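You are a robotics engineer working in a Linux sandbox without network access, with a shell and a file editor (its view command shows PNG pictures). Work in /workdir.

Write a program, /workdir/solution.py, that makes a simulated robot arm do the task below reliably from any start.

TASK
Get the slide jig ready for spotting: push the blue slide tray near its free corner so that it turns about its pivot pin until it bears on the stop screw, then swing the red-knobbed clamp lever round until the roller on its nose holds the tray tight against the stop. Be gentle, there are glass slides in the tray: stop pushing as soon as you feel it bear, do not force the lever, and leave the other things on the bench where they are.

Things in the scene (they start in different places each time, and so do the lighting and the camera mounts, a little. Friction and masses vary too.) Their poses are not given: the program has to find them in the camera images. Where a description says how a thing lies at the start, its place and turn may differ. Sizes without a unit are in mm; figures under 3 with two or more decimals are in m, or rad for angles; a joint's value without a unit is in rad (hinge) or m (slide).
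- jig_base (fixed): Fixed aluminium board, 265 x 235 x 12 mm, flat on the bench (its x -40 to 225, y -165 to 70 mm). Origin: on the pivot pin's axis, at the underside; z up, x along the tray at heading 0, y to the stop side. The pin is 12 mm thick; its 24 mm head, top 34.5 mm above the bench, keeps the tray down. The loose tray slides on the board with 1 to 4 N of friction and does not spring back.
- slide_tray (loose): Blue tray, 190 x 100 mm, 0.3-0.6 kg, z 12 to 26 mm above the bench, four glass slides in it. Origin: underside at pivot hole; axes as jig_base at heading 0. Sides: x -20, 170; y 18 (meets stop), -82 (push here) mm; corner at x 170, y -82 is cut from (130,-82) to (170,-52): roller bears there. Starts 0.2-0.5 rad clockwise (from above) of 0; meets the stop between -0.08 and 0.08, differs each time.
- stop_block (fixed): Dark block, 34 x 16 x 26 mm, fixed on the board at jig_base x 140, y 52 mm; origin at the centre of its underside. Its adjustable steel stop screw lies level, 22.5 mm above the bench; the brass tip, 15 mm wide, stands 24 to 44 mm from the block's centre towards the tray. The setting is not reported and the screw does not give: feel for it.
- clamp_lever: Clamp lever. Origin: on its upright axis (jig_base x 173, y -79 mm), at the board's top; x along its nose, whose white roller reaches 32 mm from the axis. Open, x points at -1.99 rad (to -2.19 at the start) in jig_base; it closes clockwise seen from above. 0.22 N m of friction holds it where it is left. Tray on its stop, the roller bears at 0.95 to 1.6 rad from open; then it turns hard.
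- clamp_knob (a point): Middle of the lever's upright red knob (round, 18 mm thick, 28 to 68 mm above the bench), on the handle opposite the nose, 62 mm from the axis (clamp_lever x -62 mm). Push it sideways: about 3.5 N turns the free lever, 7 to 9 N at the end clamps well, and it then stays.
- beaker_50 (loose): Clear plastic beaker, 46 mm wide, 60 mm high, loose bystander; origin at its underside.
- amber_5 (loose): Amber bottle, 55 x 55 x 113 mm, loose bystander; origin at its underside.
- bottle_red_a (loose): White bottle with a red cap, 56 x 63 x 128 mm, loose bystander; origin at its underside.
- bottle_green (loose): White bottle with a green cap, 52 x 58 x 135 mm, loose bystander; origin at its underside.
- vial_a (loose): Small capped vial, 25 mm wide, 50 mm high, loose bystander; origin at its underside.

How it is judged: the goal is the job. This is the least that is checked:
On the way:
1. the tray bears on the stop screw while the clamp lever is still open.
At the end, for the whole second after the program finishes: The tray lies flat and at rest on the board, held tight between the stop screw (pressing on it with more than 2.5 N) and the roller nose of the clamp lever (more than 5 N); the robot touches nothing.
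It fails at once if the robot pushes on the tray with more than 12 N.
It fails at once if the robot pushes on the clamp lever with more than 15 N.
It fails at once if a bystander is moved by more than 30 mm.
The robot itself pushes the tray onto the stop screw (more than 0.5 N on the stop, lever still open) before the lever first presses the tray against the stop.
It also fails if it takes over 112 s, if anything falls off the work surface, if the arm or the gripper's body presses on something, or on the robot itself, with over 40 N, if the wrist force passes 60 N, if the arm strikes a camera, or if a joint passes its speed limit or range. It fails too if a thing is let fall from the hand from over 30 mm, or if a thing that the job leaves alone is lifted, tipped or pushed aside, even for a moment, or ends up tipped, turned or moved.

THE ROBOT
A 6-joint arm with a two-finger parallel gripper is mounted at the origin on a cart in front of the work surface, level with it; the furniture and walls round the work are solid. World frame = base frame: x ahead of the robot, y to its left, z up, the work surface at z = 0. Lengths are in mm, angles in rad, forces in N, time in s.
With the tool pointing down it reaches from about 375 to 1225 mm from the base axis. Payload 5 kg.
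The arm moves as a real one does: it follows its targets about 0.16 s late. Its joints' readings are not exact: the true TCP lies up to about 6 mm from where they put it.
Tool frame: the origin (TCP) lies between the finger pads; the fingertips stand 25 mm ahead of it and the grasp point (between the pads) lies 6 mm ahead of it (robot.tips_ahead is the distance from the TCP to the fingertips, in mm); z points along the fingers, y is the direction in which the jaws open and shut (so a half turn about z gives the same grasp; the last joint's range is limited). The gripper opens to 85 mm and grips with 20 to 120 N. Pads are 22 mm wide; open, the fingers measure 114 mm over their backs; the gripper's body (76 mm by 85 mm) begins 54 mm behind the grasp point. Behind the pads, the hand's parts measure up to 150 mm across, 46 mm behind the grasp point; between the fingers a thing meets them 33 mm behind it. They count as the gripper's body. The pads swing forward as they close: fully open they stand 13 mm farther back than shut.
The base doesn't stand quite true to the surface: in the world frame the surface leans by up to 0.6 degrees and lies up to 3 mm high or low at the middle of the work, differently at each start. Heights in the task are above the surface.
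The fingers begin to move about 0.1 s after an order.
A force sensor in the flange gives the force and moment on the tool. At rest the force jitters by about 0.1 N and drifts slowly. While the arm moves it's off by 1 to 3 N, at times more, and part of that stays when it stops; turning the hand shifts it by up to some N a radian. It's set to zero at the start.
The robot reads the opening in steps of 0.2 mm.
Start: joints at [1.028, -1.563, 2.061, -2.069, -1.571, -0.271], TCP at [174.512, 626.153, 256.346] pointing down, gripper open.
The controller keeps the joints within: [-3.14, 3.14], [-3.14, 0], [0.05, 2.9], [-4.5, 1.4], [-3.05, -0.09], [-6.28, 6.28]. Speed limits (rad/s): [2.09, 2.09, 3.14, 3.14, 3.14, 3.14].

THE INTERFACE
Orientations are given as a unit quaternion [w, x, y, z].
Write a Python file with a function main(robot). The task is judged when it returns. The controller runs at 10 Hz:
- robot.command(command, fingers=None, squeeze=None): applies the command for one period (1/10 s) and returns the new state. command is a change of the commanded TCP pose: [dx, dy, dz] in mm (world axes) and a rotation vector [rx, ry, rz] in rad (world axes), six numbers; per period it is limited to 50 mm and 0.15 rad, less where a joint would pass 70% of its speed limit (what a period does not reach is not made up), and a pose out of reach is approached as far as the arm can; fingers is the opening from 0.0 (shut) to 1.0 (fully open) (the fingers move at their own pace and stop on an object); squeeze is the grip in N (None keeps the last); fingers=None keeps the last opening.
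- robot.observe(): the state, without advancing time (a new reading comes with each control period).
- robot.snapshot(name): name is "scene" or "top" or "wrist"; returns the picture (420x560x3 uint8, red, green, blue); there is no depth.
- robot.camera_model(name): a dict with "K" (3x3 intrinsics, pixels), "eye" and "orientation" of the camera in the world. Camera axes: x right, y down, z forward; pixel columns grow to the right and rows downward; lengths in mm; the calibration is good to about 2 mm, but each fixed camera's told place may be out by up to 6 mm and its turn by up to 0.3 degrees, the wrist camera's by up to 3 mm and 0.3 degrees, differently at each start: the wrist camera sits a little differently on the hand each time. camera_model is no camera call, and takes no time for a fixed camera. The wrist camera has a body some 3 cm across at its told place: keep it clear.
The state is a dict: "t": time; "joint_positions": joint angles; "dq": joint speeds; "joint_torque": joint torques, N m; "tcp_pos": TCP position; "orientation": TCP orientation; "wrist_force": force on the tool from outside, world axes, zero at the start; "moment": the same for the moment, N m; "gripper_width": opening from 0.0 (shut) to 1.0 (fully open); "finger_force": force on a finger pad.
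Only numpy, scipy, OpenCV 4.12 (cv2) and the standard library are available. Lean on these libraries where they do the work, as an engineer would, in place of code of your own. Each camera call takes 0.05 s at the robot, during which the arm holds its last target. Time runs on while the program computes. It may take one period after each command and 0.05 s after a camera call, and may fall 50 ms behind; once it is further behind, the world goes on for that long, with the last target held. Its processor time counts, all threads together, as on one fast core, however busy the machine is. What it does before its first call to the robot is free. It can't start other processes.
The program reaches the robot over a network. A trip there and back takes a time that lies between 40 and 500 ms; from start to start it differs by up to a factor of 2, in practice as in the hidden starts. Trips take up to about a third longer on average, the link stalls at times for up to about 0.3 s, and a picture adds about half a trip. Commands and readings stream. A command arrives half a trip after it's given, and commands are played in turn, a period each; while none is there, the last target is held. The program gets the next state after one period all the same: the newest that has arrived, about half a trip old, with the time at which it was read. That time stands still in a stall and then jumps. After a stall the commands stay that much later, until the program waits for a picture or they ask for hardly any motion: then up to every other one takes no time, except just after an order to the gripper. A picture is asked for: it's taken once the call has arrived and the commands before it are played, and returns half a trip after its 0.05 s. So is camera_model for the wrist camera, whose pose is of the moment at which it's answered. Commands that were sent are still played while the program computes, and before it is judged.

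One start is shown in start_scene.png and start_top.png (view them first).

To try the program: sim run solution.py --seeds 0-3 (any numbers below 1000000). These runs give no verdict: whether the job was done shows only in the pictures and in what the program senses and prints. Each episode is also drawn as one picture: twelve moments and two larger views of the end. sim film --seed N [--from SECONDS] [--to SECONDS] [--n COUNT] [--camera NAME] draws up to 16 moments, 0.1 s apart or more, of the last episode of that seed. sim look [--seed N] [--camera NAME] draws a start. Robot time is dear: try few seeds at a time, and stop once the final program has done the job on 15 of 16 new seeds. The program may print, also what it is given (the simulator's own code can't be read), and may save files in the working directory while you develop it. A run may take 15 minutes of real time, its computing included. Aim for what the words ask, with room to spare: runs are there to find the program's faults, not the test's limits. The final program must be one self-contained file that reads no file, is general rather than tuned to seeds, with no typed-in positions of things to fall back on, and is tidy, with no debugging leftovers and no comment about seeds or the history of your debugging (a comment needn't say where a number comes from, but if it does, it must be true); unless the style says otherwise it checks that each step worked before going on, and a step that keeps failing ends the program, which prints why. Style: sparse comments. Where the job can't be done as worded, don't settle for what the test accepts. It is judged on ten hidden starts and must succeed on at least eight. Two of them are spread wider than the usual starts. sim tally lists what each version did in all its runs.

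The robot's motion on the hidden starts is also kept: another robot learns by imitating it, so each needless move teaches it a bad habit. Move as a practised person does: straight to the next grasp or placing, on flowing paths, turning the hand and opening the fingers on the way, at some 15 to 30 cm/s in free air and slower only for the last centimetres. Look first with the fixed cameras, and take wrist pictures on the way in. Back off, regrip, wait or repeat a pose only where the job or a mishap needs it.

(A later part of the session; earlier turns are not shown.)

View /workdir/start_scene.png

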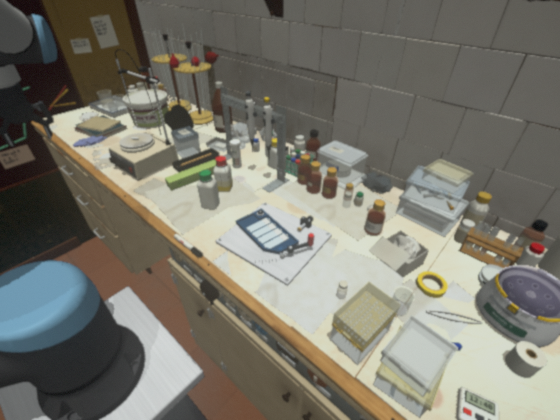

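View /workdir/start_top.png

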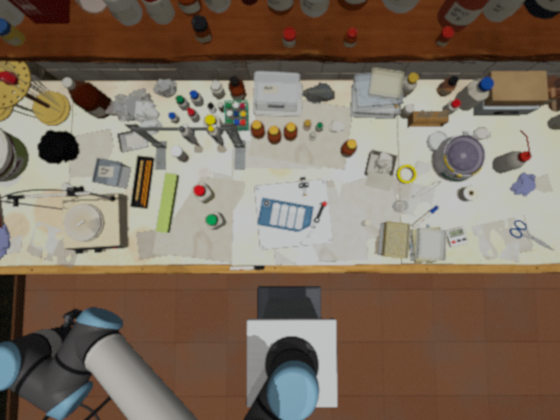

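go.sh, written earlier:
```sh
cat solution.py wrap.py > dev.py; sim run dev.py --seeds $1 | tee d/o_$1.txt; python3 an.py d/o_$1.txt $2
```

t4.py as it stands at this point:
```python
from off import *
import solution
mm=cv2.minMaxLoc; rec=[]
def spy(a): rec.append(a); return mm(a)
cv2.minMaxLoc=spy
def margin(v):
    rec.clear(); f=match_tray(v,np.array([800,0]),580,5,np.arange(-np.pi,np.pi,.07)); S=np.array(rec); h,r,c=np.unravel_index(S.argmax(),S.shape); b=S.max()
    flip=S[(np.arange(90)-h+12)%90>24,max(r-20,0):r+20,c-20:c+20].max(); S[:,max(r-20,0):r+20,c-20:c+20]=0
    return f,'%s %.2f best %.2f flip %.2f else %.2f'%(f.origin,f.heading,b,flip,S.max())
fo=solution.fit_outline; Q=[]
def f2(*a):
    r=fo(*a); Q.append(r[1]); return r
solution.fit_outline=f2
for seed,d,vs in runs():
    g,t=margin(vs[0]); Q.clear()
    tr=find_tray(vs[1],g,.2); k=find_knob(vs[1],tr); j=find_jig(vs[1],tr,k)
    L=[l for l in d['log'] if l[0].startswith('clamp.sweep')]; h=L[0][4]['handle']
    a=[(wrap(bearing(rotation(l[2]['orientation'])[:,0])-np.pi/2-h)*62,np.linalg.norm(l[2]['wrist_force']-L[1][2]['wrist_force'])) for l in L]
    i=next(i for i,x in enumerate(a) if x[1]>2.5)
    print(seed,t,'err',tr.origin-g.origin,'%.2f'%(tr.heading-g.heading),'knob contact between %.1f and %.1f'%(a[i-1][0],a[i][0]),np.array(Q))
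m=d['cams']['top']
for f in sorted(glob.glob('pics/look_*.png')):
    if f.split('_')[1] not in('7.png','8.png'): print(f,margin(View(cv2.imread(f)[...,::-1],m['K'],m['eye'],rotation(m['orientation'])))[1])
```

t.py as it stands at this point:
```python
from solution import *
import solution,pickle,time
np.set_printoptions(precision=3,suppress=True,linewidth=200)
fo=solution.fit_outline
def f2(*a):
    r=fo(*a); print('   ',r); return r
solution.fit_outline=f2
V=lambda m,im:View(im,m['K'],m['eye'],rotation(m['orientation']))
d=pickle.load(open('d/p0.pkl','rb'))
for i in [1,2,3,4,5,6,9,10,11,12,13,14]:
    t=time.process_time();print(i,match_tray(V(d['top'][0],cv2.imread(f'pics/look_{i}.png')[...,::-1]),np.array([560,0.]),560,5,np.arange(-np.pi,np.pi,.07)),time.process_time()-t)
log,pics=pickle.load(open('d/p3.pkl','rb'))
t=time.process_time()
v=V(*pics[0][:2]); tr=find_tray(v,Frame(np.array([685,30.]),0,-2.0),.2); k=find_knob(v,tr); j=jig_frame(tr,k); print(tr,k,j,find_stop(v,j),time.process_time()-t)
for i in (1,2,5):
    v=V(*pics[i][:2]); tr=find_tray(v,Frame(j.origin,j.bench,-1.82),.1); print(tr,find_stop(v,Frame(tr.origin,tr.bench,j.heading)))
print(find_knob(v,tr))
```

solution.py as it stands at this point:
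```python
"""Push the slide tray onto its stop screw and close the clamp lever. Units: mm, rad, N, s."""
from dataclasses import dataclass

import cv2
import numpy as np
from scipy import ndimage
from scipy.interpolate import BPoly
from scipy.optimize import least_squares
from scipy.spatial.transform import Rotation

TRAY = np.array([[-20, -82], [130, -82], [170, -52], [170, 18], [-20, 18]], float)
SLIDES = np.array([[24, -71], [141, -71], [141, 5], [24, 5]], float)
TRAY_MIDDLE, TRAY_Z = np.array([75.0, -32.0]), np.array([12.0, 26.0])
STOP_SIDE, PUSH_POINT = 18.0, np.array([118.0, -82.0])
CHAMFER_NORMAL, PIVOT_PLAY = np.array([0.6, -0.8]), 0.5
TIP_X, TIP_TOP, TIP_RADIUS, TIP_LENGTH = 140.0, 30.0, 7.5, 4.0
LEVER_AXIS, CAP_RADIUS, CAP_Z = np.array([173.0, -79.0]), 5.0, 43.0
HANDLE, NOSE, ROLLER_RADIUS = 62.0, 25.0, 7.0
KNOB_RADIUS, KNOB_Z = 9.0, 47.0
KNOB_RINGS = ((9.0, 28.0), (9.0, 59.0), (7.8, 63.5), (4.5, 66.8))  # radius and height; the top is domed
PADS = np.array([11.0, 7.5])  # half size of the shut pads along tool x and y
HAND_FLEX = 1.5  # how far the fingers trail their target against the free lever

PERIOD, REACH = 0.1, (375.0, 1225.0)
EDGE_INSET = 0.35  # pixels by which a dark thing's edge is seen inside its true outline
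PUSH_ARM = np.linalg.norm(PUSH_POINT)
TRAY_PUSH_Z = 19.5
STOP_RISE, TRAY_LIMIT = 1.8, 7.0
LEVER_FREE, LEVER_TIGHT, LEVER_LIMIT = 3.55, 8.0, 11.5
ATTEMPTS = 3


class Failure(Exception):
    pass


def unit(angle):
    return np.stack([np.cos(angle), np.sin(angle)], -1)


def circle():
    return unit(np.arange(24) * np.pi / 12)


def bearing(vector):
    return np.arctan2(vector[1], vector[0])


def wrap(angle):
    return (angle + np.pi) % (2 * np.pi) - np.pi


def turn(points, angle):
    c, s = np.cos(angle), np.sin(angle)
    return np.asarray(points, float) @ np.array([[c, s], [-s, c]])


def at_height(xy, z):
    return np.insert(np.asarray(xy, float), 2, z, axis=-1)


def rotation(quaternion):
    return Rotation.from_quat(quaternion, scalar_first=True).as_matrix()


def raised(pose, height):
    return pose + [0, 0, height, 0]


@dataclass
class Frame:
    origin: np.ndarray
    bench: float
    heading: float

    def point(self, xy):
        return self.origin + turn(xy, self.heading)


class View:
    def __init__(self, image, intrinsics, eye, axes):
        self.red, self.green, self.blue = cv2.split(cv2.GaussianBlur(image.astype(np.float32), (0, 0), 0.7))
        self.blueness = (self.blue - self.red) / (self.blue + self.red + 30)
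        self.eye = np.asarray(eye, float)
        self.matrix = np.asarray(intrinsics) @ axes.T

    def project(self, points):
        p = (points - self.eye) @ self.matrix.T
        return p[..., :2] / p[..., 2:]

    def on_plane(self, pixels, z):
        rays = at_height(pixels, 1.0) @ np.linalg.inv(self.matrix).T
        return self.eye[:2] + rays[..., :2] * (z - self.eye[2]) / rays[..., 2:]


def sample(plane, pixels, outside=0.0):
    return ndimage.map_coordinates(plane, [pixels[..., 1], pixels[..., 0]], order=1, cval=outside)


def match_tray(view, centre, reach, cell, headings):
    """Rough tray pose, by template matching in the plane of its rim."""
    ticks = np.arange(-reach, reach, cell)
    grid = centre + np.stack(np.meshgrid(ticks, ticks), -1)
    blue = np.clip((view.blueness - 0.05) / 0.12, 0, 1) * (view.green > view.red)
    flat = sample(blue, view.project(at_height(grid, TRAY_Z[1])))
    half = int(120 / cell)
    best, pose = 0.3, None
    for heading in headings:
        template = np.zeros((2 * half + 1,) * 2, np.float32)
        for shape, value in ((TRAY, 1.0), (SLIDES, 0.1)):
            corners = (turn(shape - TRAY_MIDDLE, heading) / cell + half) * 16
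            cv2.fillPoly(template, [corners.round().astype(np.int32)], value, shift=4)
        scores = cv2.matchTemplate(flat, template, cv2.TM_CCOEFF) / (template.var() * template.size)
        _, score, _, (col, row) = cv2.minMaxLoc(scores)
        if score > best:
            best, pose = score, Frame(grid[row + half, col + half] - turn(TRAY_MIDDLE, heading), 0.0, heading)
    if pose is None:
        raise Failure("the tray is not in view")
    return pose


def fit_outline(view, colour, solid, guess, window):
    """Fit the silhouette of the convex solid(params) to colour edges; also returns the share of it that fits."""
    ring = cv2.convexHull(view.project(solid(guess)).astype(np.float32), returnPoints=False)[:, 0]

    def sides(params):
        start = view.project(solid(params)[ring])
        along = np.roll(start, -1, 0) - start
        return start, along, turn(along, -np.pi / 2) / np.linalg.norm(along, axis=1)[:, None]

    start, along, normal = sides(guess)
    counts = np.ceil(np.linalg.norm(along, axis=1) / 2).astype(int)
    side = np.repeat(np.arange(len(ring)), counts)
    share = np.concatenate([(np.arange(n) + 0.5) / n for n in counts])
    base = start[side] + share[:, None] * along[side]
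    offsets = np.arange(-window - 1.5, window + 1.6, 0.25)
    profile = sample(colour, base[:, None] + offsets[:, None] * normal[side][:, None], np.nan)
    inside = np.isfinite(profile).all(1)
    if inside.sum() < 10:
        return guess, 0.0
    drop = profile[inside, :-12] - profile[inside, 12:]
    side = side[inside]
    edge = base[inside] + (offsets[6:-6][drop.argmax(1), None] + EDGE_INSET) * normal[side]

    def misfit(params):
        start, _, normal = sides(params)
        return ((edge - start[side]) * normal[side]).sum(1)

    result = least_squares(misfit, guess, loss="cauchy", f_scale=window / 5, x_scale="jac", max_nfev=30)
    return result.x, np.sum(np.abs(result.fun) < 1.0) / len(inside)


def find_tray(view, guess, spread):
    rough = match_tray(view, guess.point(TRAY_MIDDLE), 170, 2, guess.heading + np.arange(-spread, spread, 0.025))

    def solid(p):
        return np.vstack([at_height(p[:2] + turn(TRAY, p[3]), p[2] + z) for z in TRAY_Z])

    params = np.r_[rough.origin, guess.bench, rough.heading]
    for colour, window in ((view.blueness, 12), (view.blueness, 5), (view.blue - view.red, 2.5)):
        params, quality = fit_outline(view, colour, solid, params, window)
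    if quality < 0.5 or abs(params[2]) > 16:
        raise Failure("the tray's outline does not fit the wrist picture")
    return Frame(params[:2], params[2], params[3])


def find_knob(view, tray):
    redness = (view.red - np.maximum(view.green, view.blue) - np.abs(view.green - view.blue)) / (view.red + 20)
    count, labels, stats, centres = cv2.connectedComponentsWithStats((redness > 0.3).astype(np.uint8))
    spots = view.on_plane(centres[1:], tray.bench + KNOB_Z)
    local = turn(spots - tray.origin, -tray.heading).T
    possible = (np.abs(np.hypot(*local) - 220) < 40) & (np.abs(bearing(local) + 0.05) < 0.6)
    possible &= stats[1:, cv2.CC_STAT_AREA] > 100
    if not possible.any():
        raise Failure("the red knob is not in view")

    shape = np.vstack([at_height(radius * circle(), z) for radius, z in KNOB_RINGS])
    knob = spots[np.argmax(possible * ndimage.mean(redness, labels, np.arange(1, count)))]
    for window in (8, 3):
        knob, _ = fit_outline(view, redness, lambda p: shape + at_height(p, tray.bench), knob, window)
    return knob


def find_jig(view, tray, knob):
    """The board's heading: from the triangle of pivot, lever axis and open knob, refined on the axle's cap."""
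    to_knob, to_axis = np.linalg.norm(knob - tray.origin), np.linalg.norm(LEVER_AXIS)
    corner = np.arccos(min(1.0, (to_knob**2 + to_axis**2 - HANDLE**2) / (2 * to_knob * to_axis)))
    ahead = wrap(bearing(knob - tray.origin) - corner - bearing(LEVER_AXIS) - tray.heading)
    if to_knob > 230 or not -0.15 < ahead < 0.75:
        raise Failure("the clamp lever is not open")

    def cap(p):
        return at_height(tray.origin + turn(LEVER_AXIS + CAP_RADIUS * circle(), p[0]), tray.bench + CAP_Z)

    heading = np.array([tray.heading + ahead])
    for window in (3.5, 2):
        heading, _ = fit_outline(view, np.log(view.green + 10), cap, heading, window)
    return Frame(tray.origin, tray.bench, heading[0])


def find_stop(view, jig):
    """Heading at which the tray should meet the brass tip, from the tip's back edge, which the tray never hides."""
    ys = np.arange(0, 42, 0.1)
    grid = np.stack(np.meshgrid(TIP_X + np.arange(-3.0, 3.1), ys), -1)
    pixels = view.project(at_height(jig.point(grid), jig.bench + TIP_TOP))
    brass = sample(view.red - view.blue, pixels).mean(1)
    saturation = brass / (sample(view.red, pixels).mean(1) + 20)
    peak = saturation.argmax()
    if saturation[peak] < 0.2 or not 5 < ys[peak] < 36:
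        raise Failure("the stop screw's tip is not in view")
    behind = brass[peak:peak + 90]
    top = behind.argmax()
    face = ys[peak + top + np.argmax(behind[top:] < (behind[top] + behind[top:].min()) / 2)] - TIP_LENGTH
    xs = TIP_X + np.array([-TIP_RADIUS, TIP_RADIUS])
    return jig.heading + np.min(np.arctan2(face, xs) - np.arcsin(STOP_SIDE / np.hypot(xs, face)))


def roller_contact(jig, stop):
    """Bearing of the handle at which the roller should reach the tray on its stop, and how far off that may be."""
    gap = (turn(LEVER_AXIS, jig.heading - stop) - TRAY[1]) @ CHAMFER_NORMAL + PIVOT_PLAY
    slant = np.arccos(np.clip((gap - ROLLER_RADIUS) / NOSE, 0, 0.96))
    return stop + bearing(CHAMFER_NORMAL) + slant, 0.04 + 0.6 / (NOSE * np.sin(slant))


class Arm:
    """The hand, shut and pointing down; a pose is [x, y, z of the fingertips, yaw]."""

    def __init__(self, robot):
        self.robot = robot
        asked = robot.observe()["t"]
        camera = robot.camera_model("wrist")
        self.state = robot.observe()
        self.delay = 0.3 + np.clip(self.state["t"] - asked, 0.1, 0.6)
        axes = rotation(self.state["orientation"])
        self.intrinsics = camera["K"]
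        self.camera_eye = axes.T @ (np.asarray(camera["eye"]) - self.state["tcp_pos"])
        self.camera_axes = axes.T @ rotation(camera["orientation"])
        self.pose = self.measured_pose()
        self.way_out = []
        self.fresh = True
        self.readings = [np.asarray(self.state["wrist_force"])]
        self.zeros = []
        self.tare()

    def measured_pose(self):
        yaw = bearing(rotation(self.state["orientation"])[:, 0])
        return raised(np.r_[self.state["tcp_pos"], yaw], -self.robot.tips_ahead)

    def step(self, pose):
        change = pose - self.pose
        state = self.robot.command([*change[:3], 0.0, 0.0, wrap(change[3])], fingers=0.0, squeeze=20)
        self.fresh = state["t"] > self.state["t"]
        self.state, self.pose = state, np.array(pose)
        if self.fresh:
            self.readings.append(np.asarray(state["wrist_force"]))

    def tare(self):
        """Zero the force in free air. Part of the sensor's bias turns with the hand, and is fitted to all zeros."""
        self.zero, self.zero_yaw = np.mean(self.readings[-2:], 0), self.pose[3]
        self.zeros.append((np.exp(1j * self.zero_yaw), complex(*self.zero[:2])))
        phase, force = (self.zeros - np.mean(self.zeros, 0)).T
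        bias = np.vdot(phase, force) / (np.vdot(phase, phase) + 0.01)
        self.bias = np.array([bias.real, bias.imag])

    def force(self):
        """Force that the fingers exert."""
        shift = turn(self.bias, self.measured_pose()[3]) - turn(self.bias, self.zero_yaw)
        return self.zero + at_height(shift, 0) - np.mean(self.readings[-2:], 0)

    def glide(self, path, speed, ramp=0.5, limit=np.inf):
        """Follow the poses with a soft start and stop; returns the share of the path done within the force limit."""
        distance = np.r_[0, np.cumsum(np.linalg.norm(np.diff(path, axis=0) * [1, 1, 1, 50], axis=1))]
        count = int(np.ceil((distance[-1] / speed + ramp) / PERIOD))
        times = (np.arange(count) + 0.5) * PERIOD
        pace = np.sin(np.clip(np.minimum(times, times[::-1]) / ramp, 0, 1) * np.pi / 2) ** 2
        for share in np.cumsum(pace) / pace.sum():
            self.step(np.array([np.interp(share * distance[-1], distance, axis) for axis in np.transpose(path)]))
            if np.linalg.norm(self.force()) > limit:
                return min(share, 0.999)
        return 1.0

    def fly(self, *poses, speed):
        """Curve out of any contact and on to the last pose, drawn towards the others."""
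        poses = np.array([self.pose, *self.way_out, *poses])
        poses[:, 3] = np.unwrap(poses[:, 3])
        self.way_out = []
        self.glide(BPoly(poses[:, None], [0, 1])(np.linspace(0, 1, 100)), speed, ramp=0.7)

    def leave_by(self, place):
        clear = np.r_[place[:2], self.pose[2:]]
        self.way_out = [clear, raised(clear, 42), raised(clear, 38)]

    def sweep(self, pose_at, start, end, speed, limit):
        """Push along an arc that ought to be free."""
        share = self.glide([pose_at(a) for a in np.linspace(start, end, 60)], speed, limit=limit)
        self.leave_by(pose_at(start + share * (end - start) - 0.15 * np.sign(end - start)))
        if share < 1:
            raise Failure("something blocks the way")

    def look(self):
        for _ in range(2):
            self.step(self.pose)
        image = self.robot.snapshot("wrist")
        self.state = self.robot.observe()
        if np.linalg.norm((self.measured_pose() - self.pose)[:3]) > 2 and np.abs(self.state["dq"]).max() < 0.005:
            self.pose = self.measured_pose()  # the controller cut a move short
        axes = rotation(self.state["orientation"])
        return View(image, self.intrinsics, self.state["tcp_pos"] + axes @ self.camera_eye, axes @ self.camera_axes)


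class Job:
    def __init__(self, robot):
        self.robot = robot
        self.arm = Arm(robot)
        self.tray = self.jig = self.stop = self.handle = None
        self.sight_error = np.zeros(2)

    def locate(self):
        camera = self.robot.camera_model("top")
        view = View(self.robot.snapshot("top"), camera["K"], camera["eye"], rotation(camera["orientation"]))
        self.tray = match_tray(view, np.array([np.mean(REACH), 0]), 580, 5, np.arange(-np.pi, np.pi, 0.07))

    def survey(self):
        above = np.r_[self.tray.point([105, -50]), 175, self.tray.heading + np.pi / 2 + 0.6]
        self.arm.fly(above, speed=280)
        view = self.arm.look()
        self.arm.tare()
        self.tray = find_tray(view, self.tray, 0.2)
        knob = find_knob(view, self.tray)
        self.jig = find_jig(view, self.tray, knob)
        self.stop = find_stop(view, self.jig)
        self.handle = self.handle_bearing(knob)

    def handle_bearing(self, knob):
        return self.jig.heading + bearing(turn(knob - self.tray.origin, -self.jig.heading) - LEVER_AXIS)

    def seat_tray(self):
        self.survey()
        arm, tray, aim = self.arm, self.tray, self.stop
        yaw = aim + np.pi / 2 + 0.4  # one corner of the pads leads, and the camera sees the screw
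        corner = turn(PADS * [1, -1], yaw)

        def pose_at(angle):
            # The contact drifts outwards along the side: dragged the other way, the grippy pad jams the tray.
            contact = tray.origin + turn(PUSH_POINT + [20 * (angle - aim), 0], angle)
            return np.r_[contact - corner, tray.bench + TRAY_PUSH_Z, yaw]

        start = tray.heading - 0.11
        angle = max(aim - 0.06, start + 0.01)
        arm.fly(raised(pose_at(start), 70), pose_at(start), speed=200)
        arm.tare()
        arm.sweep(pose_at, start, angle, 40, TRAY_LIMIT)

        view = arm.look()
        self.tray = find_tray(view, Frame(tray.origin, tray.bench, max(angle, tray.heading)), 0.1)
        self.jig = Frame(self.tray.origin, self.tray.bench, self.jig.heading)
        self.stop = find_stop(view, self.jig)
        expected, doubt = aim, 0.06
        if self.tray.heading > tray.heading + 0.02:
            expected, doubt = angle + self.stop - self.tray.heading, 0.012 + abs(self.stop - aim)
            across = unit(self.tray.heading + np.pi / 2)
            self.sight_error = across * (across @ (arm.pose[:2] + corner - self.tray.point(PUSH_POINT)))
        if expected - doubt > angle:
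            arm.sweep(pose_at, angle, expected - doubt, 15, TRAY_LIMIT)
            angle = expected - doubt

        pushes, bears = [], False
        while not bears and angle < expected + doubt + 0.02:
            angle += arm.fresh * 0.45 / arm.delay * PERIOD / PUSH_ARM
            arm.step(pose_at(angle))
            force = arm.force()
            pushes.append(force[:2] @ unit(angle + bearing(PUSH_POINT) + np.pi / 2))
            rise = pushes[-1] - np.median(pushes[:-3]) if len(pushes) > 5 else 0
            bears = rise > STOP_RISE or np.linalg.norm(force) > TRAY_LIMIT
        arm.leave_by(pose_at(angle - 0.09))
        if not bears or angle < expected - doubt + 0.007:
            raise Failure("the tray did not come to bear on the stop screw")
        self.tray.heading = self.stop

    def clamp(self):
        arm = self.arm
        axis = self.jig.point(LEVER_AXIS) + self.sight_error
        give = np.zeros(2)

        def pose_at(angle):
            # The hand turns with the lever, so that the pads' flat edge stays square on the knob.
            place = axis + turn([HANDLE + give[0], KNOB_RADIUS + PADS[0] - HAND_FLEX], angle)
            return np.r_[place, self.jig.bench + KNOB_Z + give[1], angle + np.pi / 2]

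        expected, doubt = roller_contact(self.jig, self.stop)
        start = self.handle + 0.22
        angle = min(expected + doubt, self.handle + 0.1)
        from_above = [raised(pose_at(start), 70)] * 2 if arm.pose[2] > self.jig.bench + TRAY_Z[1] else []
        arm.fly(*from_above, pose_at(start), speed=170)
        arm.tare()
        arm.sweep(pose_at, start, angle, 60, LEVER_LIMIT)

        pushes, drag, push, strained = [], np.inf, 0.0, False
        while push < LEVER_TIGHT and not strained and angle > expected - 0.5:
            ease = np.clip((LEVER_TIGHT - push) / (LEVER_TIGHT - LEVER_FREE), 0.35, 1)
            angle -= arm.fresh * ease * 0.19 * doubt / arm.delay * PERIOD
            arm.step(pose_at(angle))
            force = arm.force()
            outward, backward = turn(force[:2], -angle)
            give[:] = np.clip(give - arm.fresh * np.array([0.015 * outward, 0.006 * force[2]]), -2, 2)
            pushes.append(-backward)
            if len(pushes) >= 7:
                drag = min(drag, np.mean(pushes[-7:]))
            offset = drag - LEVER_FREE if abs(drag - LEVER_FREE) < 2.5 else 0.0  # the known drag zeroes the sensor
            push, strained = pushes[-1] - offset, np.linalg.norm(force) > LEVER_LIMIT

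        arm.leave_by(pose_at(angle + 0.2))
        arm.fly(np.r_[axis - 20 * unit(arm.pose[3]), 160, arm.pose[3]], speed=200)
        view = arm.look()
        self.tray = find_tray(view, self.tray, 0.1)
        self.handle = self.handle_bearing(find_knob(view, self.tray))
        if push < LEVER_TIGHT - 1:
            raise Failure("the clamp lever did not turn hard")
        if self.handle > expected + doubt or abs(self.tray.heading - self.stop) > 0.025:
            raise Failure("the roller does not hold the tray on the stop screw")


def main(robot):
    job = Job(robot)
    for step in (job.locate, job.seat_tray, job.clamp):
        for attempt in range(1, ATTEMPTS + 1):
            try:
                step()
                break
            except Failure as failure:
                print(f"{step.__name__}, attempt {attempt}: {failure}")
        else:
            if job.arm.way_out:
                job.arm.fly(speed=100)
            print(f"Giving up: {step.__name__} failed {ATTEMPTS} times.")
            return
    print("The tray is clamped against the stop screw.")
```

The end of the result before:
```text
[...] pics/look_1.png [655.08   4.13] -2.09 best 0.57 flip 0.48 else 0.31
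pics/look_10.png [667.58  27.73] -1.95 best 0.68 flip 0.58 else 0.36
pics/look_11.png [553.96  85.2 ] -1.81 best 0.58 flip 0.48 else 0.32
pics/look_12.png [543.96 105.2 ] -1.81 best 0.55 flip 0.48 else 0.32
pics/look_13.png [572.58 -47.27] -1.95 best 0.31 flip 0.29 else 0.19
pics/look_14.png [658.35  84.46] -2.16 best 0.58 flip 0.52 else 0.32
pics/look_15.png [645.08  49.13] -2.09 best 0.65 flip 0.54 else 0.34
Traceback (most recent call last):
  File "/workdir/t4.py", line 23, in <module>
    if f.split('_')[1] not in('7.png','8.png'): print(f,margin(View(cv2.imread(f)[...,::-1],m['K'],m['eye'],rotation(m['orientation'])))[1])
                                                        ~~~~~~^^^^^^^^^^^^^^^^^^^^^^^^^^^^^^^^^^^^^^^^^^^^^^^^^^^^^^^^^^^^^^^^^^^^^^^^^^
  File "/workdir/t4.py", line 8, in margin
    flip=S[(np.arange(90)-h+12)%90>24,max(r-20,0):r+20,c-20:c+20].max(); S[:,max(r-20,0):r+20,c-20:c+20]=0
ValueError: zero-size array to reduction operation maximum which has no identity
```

```bash
cd /workdir; python3 - <<'E'
s=open('solution.py').read()
def rep(a,b):
    global s
    assert s.count(a)==1,a
    s=s.replace(a,b)
rep('''    blue = np.clip((view.blueness - 0.05) / 0.12, 0, 1) * (view.green > view.red)
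    flat = sample(blue, view.project(at_height(grid, TRAY_Z[1])))
''','''    tint = np.median(view.blueness[view.green > np.percentile(view.green, 70)])
    flat = sample(np.clip(view.blueness - tint, 0, 0.35), view.project(at_height(grid, TRAY_Z[1])))
    flat[::2] += 0.02  # a contrast floor, so that blank areas score nothing
''')
rep("best, pose = 0.3, None","best, pose = 0.45, None")
rep("cv2.matchTemplate(flat, template, cv2.TM_CCOEFF) / (template.var() * template.size)","cv2.matchTemplate(flat, cv2.GaussianBlur(template, (0, 0), 0.8), cv2.TM_CCOEFF_NORMED)")
open('solution.py','w').write(s)
s=open('t4.py').read()
s=s.replace("c-20:","max(c-20,0):").replace("    L=[l for","    sc=[np.max(rec[90:])]; st=find_stop(vs[1],j)\n    for i,a in((2,.06),(3,0)): rec.clear(); find_tray(vs[i],Frame(tr.origin,tr.bench,st-a),.1); sc.append(np.max(rec))\n    L=[l for").replace("np.array(Q))","np.array(Q)[[2,4,6,9,12]],np.array(sc))")
open('t4.py','w').write(s)
E
python3 t4.py; python3 -c "
import cv2,numpy as np
ims=[cv2.resize(cv2.imread(f'pics/look_{i}.png')[120:290,180:400],None,fx=1.7,fy=1.7,interpolation=cv2.INTER_CUBIC) for i in range(15,35)]
cv2.imwrite('m.png',np.vstack([np.hstack(ims[i:i+5]) for i in range(0,20,5)]))"
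```

View /workdir/m.png

```text
1 [618.96 100.2 ] -1.81 best 0.87 flip 0.74 else 0.55 err [ 2.75 -6.75] 0.04 knob contact between 1.8 and -2.1 [1.   0.88 1.   0.67 0.85] [0.88 0.76 0.87]
2 [648.35 129.46] -2.16 best 0.87 flip 0.79 else 0.56 err [-2.11 -9.9 ] -0.05 knob contact between 5.1 and 1.9 [1.   0.77 1.   0.66 0.73] [0.89 0.75 0.86]
3 [542.58  87.73] -1.95 best 0.86 flip 0.76 else 0.55 err [4.14 1.08] -0.04 knob contact between 4.6 and 1.2 [1.   0.84 1.   0.66 0.79] [0.89 0.73 0.86]
4 [648.35   9.46] -2.16 best 0.88 flip 0.77 else 0.57 err [ 9.63 -6.87] -0.02 knob contact between 3.9 and 0.3 [1.   0.84 1.   0.67 0.98] [0.89 0.78 0.9 ]
5 [628.35  74.46] -2.16 best 0.86 flip 0.76 else 0.56 err [ 6.47 -2.94] 0.02 knob contact between 1.9 and -2.0 [1.   0.65 0.92 0.66 0.99] [0.9  0.75 0.89]
6 [576.48  23.57] -2.02 best 0.89 flip 0.77 else 0.57 err [-2.33 -2.94] -0.00 knob contact between 3.9 and 0.3 [1.   0.86 1.   0.67 0.97] [0.92 0.77 0.91]
7 [667.58  27.73] -1.95 best 0.89 flip 0.78 else 0.59 err [-0.39 -2.7 ] 0.01 knob contact between 2.2 and -1.7 [1.   0.82 1.   0.67 0.99] [0.91 0.78 0.92]
pics/look_1.png [655.08   4.13] -2.09 best 0.87 flip 0.76 else 0.58
pics/look_10.png [667.58  27.73] -1.95 best 0.89 flip 0.78 else 0.59
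pics/look_11.png [553.96  85.2 ] -1.81 best 0.82 flip 0.73 else 0.54
pics/look_12.png [539.28 113.47] -1.74 best 0.81 flip 0.72 else 0.51
pics/look_13.png [577.58 -52.27] -1.95 best 0.80 flip 0.72 else 0.50
pics/look_14.png [661.3   79.57] -2.23 best 0.84 flip 0.78 else 0.55
pics/look_15.png [645.08  49.13] -2.09 best 0.86 flip 0.75 else 0.59
pics/look_16.png [497.58  -7.27] -1.95 best 0.85 flip 0.75 else 0.63
pics/look_17.png [518.96  -9.8 ] -1.81 best 0.81 flip 0.70 else 0.54
pics/look_18.png [625.08  44.13] -2.09 best 0.86 flip 0.76 else 0.54
pics/look_19.png [635.08  29.13] -2.09 best 0.87 flip 0.75 else 0.58
pics/look_2.png [628.96  80.2 ] -1.81 best 0.86 flip 0.75 else 0.55
pics/look_20.png [548.35 -35.54] -2.16 best 0.86 flip 0.76 else 0.54
pics/look_21.png [537.58  92.73] -1.95 best 0.78 flip 0.71 else 0.49
pics/look_22.png [537.58  17.73] -1.95 best 0.85 flip 0.75 else 0.57
pics/look_23.png [568.96  -9.8 ] -1.81 best 0.81 flip 0.72 else 0.57
pics/look_24.png [625.08  24.13] -2.09 best 0.83 flip 0.75 else 0.52
pics/look_25.png [562.58  22.73] -1.95 best 0.78 flip 0.71 else 0.51
pics/look_26.png [533.4   51.62] -1.88 best 0.83 flip 0.74 else 0.57
pics/look_27.png [613.96  10.2 ] -1.81 best 0.76 flip 0.70 else 0.51
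pics/look_28.png [620.08  64.13] -2.09 best 0.81 flip 0.73 else 0.51
pics/look_29.png [552.58 -12.27] -1.95 best 0.78 flip 0.71 else 0.49
pics/look_3.png [638.35 104.46] -2.16 best 0.83 flip 0.76 else 0.56
pics/look_30.png [623.96  60.2 ] -1.81 best 0.85 flip 0.73 else 0.54
pics/look_31.png [547.58  92.73] -1.95 best 0.83 flip 0.75 else 0.53
pics/look_32.png [623.96 180.2 ] -1.81 best 0.81 flip 0.71 else 0.52
pics/look_33.png [577.58  17.73] -1.95 best 0.83 flip 0.75 else 0.56
pics/look_34.png [573.4   -8.38] -1.88 best 0.73 flip 0.71 else 0.52
pics/look_4.png [542.58  62.73] -1.95 best 0.83 flip 0.74 else 0.54
pics/look_5.png [623.35  -5.54] -2.16 best 0.87 flip 0.77 else 0.56
pics/look_6.png [618.35  54.46] -2.16 best 0.82 flip 0.74 else 0.56
pics/look_9.png [575.08   9.13] -2.09 best 0.87 flip 0.76 else 0.56
```

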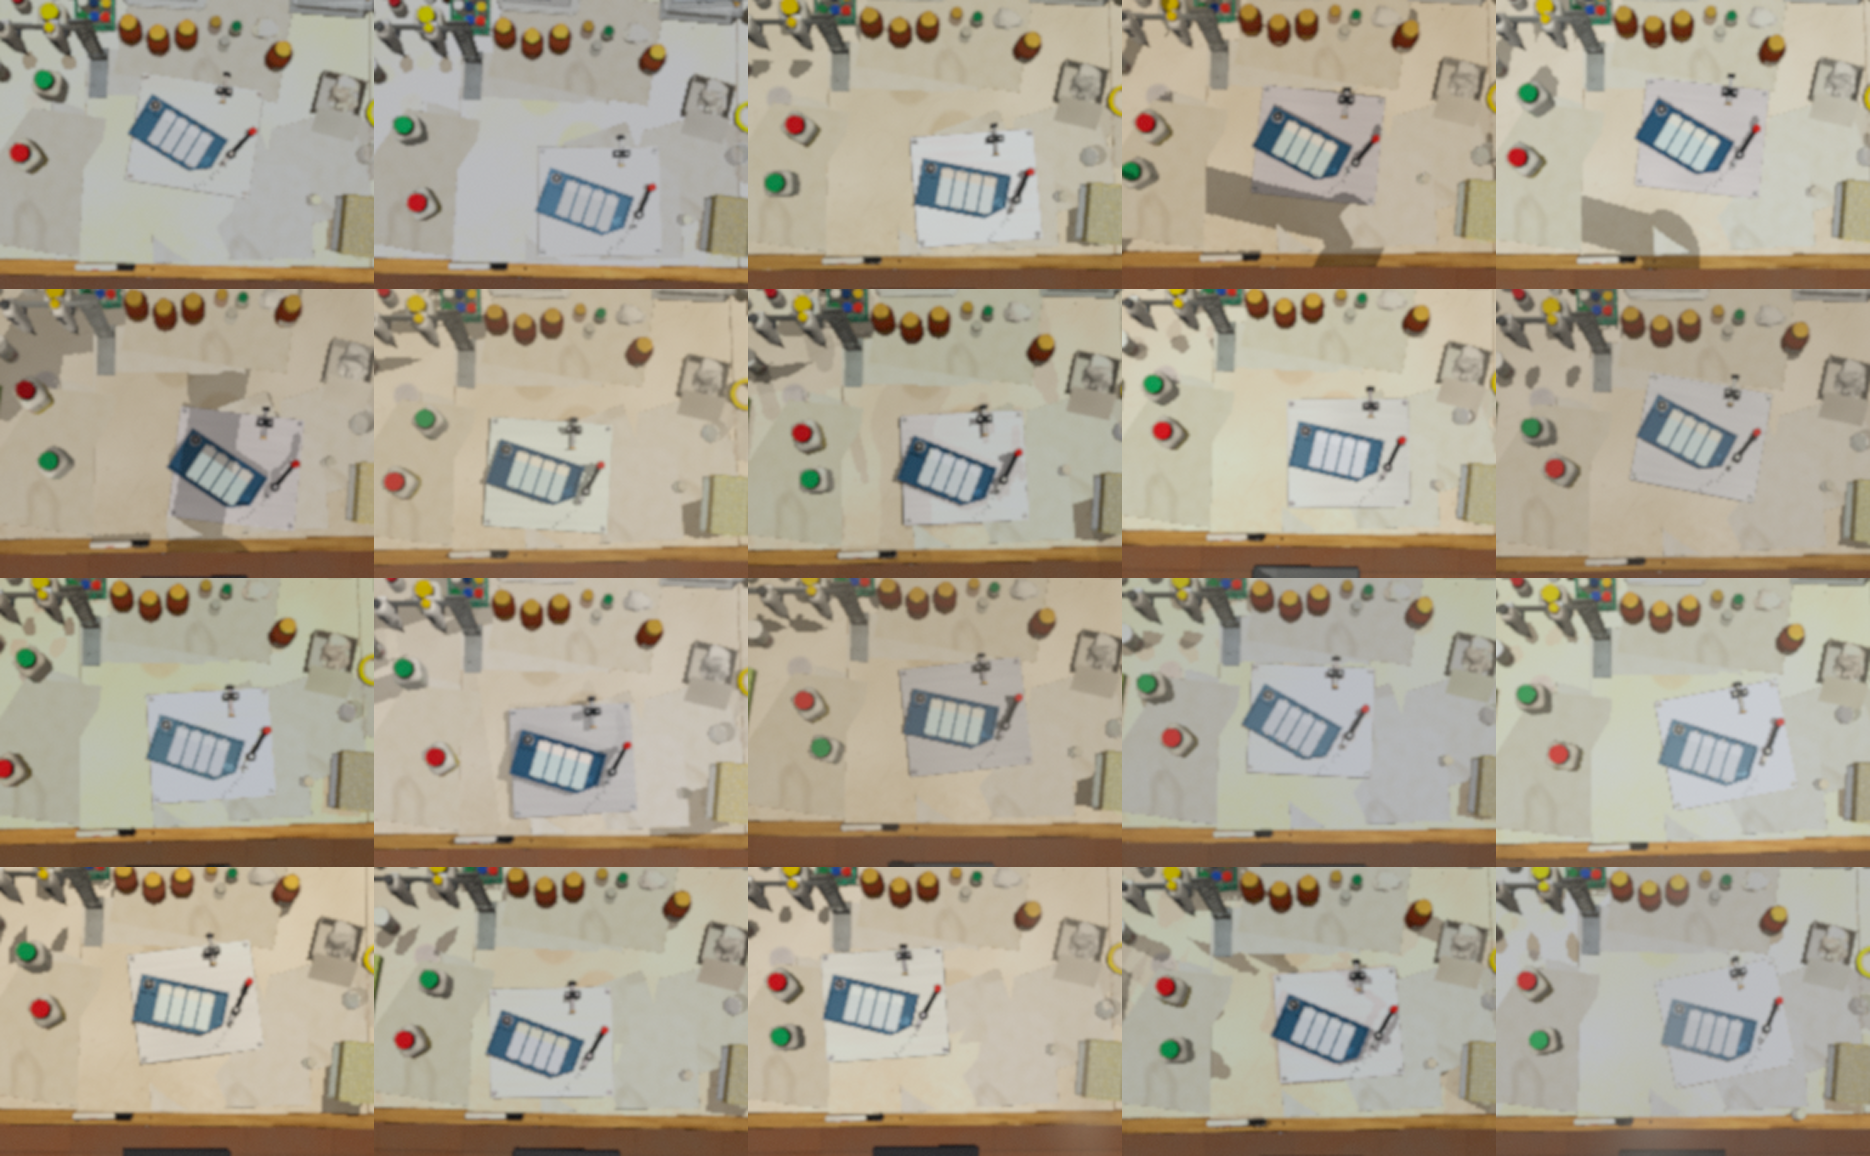

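```bash
cd /workdir; python3 - <<'E'
s=open('solution.py').read()
def rep(a,b):
    global s
    assert s.count(a)==1,a
    s=s.replace(a,b)
rep('''    flat = sample(np.clip(view.blueness - tint, 0, 0.35), view.project(at_height(grid, TRAY_Z[1])))
    flat[::2] += 0.02  # a contrast floor, so that blank areas score nothing
''','''    pixels = view.project(at_height(grid, TRAY_Z[1]))
    red = sample(view.red, pixels)
    darkness = 1 - (red + 1) / (ndimage.maximum_filter(red, int(50 / cell)) + 1)
    flat = np.sqrt(sample(np.clip(view.blueness - tint, 0, 0.3), pixels) * np.clip(darkness - 0.1, 0, 0.3))
    flat[::2] += 0.03  # a contrast floor, so that blank areas score nothing
''')
open('solution.py','w').write(s)
E
python3 t4.py
```

```text
1 [618.96 100.2 ] -1.81 best 0.91 flip 0.76 else 0.56 err [ 2.75 -6.75] 0.04 knob contact between 1.8 and -2.1 [1.   0.88 1.   0.67 0.85] [0.81 0.69 0.81]
2 [651.3  124.57] -2.23 best 0.92 flip 0.80 else 0.58 err [-5.06 -5.01] 0.02 knob contact between 5.1 and 1.9 [1.   0.77 1.   0.66 0.73] [0.85 0.69 0.84]
3 [542.58  87.73] -1.95 best 0.92 flip 0.77 else 0.61 err [4.14 1.08] -0.04 knob contact between 4.6 and 1.2 [1.   0.84 1.   0.66 0.79] [0.85 0.66 0.82]
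4 [648.35   9.46] -2.16 best 0.91 flip 0.78 else 0.57 err [ 9.62 -6.87] -0.02 knob contact between 3.9 and 0.3 [1.   0.84 1.   0.67 0.99] [0.9  0.77 0.9 ]
5 [628.35  74.46] -2.16 best 0.91 flip 0.77 else 0.59 err [ 6.47 -2.94] 0.02 knob contact between 1.9 and -2.0 [1.   0.65 0.92 0.66 0.99] [0.89 0.72 0.88]
6 [576.48  23.57] -2.02 best 0.90 flip 0.77 else 0.60 err [-2.33 -2.94] -0.00 knob contact between 3.9 and 0.3 [1.   0.86 1.   0.67 0.97] [0.9  0.73 0.89]
7 [667.58  27.73] -1.95 best 0.93 flip 0.79 else 0.61 err [-0.39 -2.7 ] 0.01 knob contact between 2.2 and -1.7 [1.   0.82 1.   0.67 0.99] [0.85 0.75 0.9 ]
pics/look_1.png [655.08   4.13] -2.09 best 0.90 flip 0.76 else 0.61
pics/look_10.png [667.58  27.73] -1.95 best 0.93 flip 0.79 else 0.61
pics/look_11.png [553.96  85.2 ] -1.81 best 0.87 flip 0.77 else 0.60
pics/look_12.png [539.28 113.47] -1.74 best 0.86 flip 0.74 else 0.55
pics/look_13.png [577.58 -47.27] -1.95 best 0.86 flip 0.75 else 0.61
pics/look_14.png [661.3   79.57] -2.23 best 0.88 flip 0.80 else 0.54
pics/look_15.png [645.08  49.13] -2.09 best 0.90 flip 0.77 else 0.61
pics/look_16.png [497.58  -7.27] -1.95 best 0.87 flip 0.75 else 0.61
pics/look_17.png [513.96  -9.8 ] -1.81 best 0.86 flip 0.74 else 0.62
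pics/look_18.png [621.48  48.57] -2.02 best 0.86 flip 0.72 else 0.58
pics/look_19.png [635.08  29.13] -2.09 best 0.89 flip 0.76 else 0.61
pics/look_2.png [628.96  80.2 ] -1.81 best 0.90 flip 0.76 else 0.56
pics/look_20.png [548.35 -35.54] -2.16 best 0.87 flip 0.73 else 0.56
pics/look_21.png [532.58  92.73] -1.95 best 0.85 flip 0.77 else 0.56
pics/look_22.png [537.58  17.73] -1.95 best 0.91 flip 0.77 else 0.60
pics/look_23.png [568.96  -9.8 ] -1.81 best 0.85 flip 0.76 else 0.61
pics/look_24.png [625.08  24.13] -2.09 best 0.90 flip 0.77 else 0.59
pics/look_25.png [562.58  22.73] -1.95 best 0.88 flip 0.76 else 0.61
pics/look_26.png [533.4   51.62] -1.88 best 0.89 flip 0.78 else 0.60
pics/look_27.png [613.96  10.2 ] -1.81 best 0.86 flip 0.75 else 0.57
pics/look_28.png [620.08  69.13] -2.09 best 0.88 flip 0.76 else 0.55
pics/look_29.png [552.58 -12.27] -1.95 best 0.89 flip 0.77 else 0.60
pics/look_3.png [638.35 104.46] -2.16 best 0.88 flip 0.78 else 0.57
pics/look_30.png [623.96  60.2 ] -1.81 best 0.89 flip 0.76 else 0.60
pics/look_31.png [547.58  92.73] -1.95 best 0.88 flip 0.76 else 0.51
pics/look_32.png [623.96 180.2 ] -1.81 best 0.85 flip 0.75 else 0.54
pics/look_33.png [577.58  17.73] -1.95 best 0.89 flip 0.79 else 0.60
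pics/look_34.png [573.4   -8.38] -1.88 best 0.82 flip 0.76 else 0.58
pics/look_4.png [542.58  67.73] -1.95 best 0.88 flip 0.75 else 0.60
pics/look_5.png [623.35  -5.54] -2.16 best 0.90 flip 0.78 else 0.57
pics/look_6.png [618.35  54.46] -2.16 best 0.87 flip 0.75 else 0.58
pics/look_9.png [575.08   9.13] -2.09 best 0.88 flip 0.76 else 0.59
```

```bash
cd /workdir; python3 - <<'E'
s=open('solution.py').read()
a="        self.tray = match_tray(view, np.array([np.mean(REACH), 0]), 580, 5, np.arange(-np.pi, np.pi, 0.07))"
assert a in s
s=s.replace(a,"        facing_robot = np.arange(-np.pi, 0, 0.05)\n        self.tray = match_tray(view, np.array([np.mean(REACH), 0]), 580, 5, facing_robot)")
open('solution.py','w').write(s)
E
sh go.sh 219; cp m.png ma.png; sh go.sh 212; python3 -c "
import cv2,numpy as np; cv2.imwrite('m.png',np.vstack([cv2.imread('ma.png'),cv2.imread('m.png')]))"
cat solution.py wrap.py > inj.py; cat >> inj.py <<'E'
_fs=find_stop; _fk=find_knob; _n=[0,0]
def find_stop(*a):
    _n[0]+=1
    if _n[0]==2: raise Failure('injected')
    return _fs(*a)
def find_knob(*a):
    _n[1]+=1
    if _n[1]==3: raise Failure('injected')
    return _fk(*a)
E
sim run inj.py --seeds 10 | tee d/inj.txt; python3 - <<'E'
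import re,pickle,itertools,numpy as np
from solution import turn
np.set_printoptions(precision=1,suppress=True,linewidth=200)
L=pickle.load(open('d/r_%s.pkl'%re.search(r'key (\d+)',open('d/inj.txt').read())[1],'rb'))['log']
for k,g in itertools.groupby(L,lambda l:l[0]):
    g=list(g); print(k,'%.1f'%g[0][2]['t'],len(g),'maxF %.1f'%max(np.linalg.norm(l[3]) for l in g),'vmax %.0f'%max(np.linalg.norm(l[1][:3])*10 for l in g))
    if k=='clamp': print(np.array([[(l[4]['expected']-l[4]['angle'])*62,-turn(l[3][:2],-l[4]['angle'])[1]] for l in g[-30:]]).T)
E
```

View /workdir/m.png

```text
seed 219: ran (24.17 s, 0.17 s of it while the program computed)
  peaks (forces smoothed over 0.04 s; joint_speed as a share of its limit): {'wrist_N': 8.95, 'joint_speed': 0.32}
  printed:
    The tray is clamped against the stop screw.
    key 1880846
seed 219 drawn, picture: /workdir/pics/film_12_219.png
1 run
seed 219: delay 0.40 start -0.45 stop 0.005 (far-near -0.1mm) bench -0.7/-0.4 dorig [-0.31  0.32] sight [0.32 0.05] exp-aim 0.2 felt-exp 0.76 n 23 sweepF 1.1 plateau 0.8 peak 3.9
    open -2.21 doubt 4.5 past-exp 3.1 n 43 offset -0.24 give [ 0.29 -0.38] sweepF 5.8 free [-0.69 -4.13  2.76] peak [ 0.84 -9.05  2.24] |9.4| seen-cmd 0.1 tray-stop -0.0039 bias [0.27 1.14]
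seed 212: ran (23.45 s, 0.17 s of it while the program computed)
  peaks (forces smoothed over 0.04 s; joint_speed as a share of its limit): {'wrist_N': 8.88, 'joint_speed': 0.35}
  printed:
    The tray is clamped against the stop screw.
    key 1829975
seed 212 drawn, picture: /workdir/pics/film_13_212.png
1 run
seed 212: delay 0.40 start -0.32 stop -0.010 (far-near -0.3mm) bench 4.7/4.9 dorig [ 0.2  -0.31] sight [3.93 0.05] exp-aim 5.3 felt-exp 0.31 n 21 sweepF 1.9 plateau 1.4 peak 5.3
    open -2.16 doubt 4.4 past-exp 2.8 n 44 offset 0.82 give [ 0.18 -0.46] sweepF 7.1 free [-0.53 -4.    2.62] peak [ 0.77 -8.69  1.99] |9.0| seen-cmd 0.1 tray-stop -0.0053 bias [ 2.09 -1.53]
seed 10: ran (45.46 s, 0.24 s of it while the program computed)
  peaks (forces smoothed over 0.04 s; joint_speed as a share of its limit): {'wrist_N': 10.04, 'joint_speed': 0.44}
  printed:
    seat_tray, attempt 1: injected
    clamp, attempt 1: injected
    The tray is clamped against the stop screw.
    key 1867170
seed 10 drawn, picture: /workdir/pics/film_14_10.png
1 run
seat_tray.survey.fly.glide 0.6 37 maxF 2.8 vmax 273
seat_tray.survey.look 4.3 2 maxF 2.1 vmax 0
seat_tray.fly.glide 4.9 16 maxF 1.9 vmax 185
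seat_tray.sweep.glide 6.5 17 maxF 2.0 vmax 39
seat_tray.look 8.2 2 maxF 2.1 vmax 0
seat_tray.survey.fly.glide 8.7 14 maxF 2.3 vmax 248
seat_tray.survey.look 10.2 2 maxF 1.0 vmax 0
seat_tray.fly.glide 10.8 16 maxF 1.5 vmax 186
seat_tray.sweep.glide 12.4 11 maxF 1.5 vmax 35
seat_tray.look 13.5 2 maxF 1.1 vmax 0
seat_tray 14.0 120 maxF 3.3 vmax 1
clamp.fly.glide 26.0 16 maxF 5.9 vmax 152
clamp.sweep.glide 27.6 21 maxF 6.5 vmax 47
clamp 29.7 39 maxF 8.4 vmax 2
[[-2.5 -2.3 -2.1 -1.9 -1.7 -1.6 -1.4 -1.3 -1.1 -0.9 -0.8 -0.6 -0.5 -0.3 -0.2 -0.1 -0.1  0.   0.1  0.2  0.2  0.3  0.4  0.5  0.5  0.6  0.7  0.7  0.8  0.9]
 [ 4.5  4.6  4.4  4.3  4.5  4.6  4.7  4.8  4.8  5.   4.9  4.8  4.9  5.3  5.9  6.4  6.6  6.8  7.2  7.3  7.4  7.4  7.4  7.8  7.9  7.9  8.   8.1  8.2  8.2]]
clamp.fly.glide 33.6 15 maxF 9.7 vmax 180
clamp.look 35.1 2 maxF 1.5 vmax 0
clamp.fly.glide 35.7 18 maxF 3.0 vmax 153
clamp.sweep.glide 37.5 21 maxF 1.3 vmax 47
clamp 39.6 25 maxF 9.0 vmax 2
[[-4.2 -4.  -3.8 -3.6 -3.4 -3.1 -2.9 -2.7 -2.5 -2.3 -2.1 -1.9 -1.7 -1.5 -1.3 -1.1 -0.8 -0.6 -0.4 -0.2 -0.   0.2  0.4  0.5  0.5]
 [ 0.9  0.8  0.4  0.6  0.8  0.4  0.6  1.1  1.1  1.   1.   0.8  0.9  0.8  0.6  0.6  0.6  0.5  0.7  0.8  0.8  2.   4.1  6.3  7.7]]
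clamp.fly.glide 42.1 15 maxF 11.0 vmax 180
clamp.look 43.6 2 maxF 1.1 vmax 0
```

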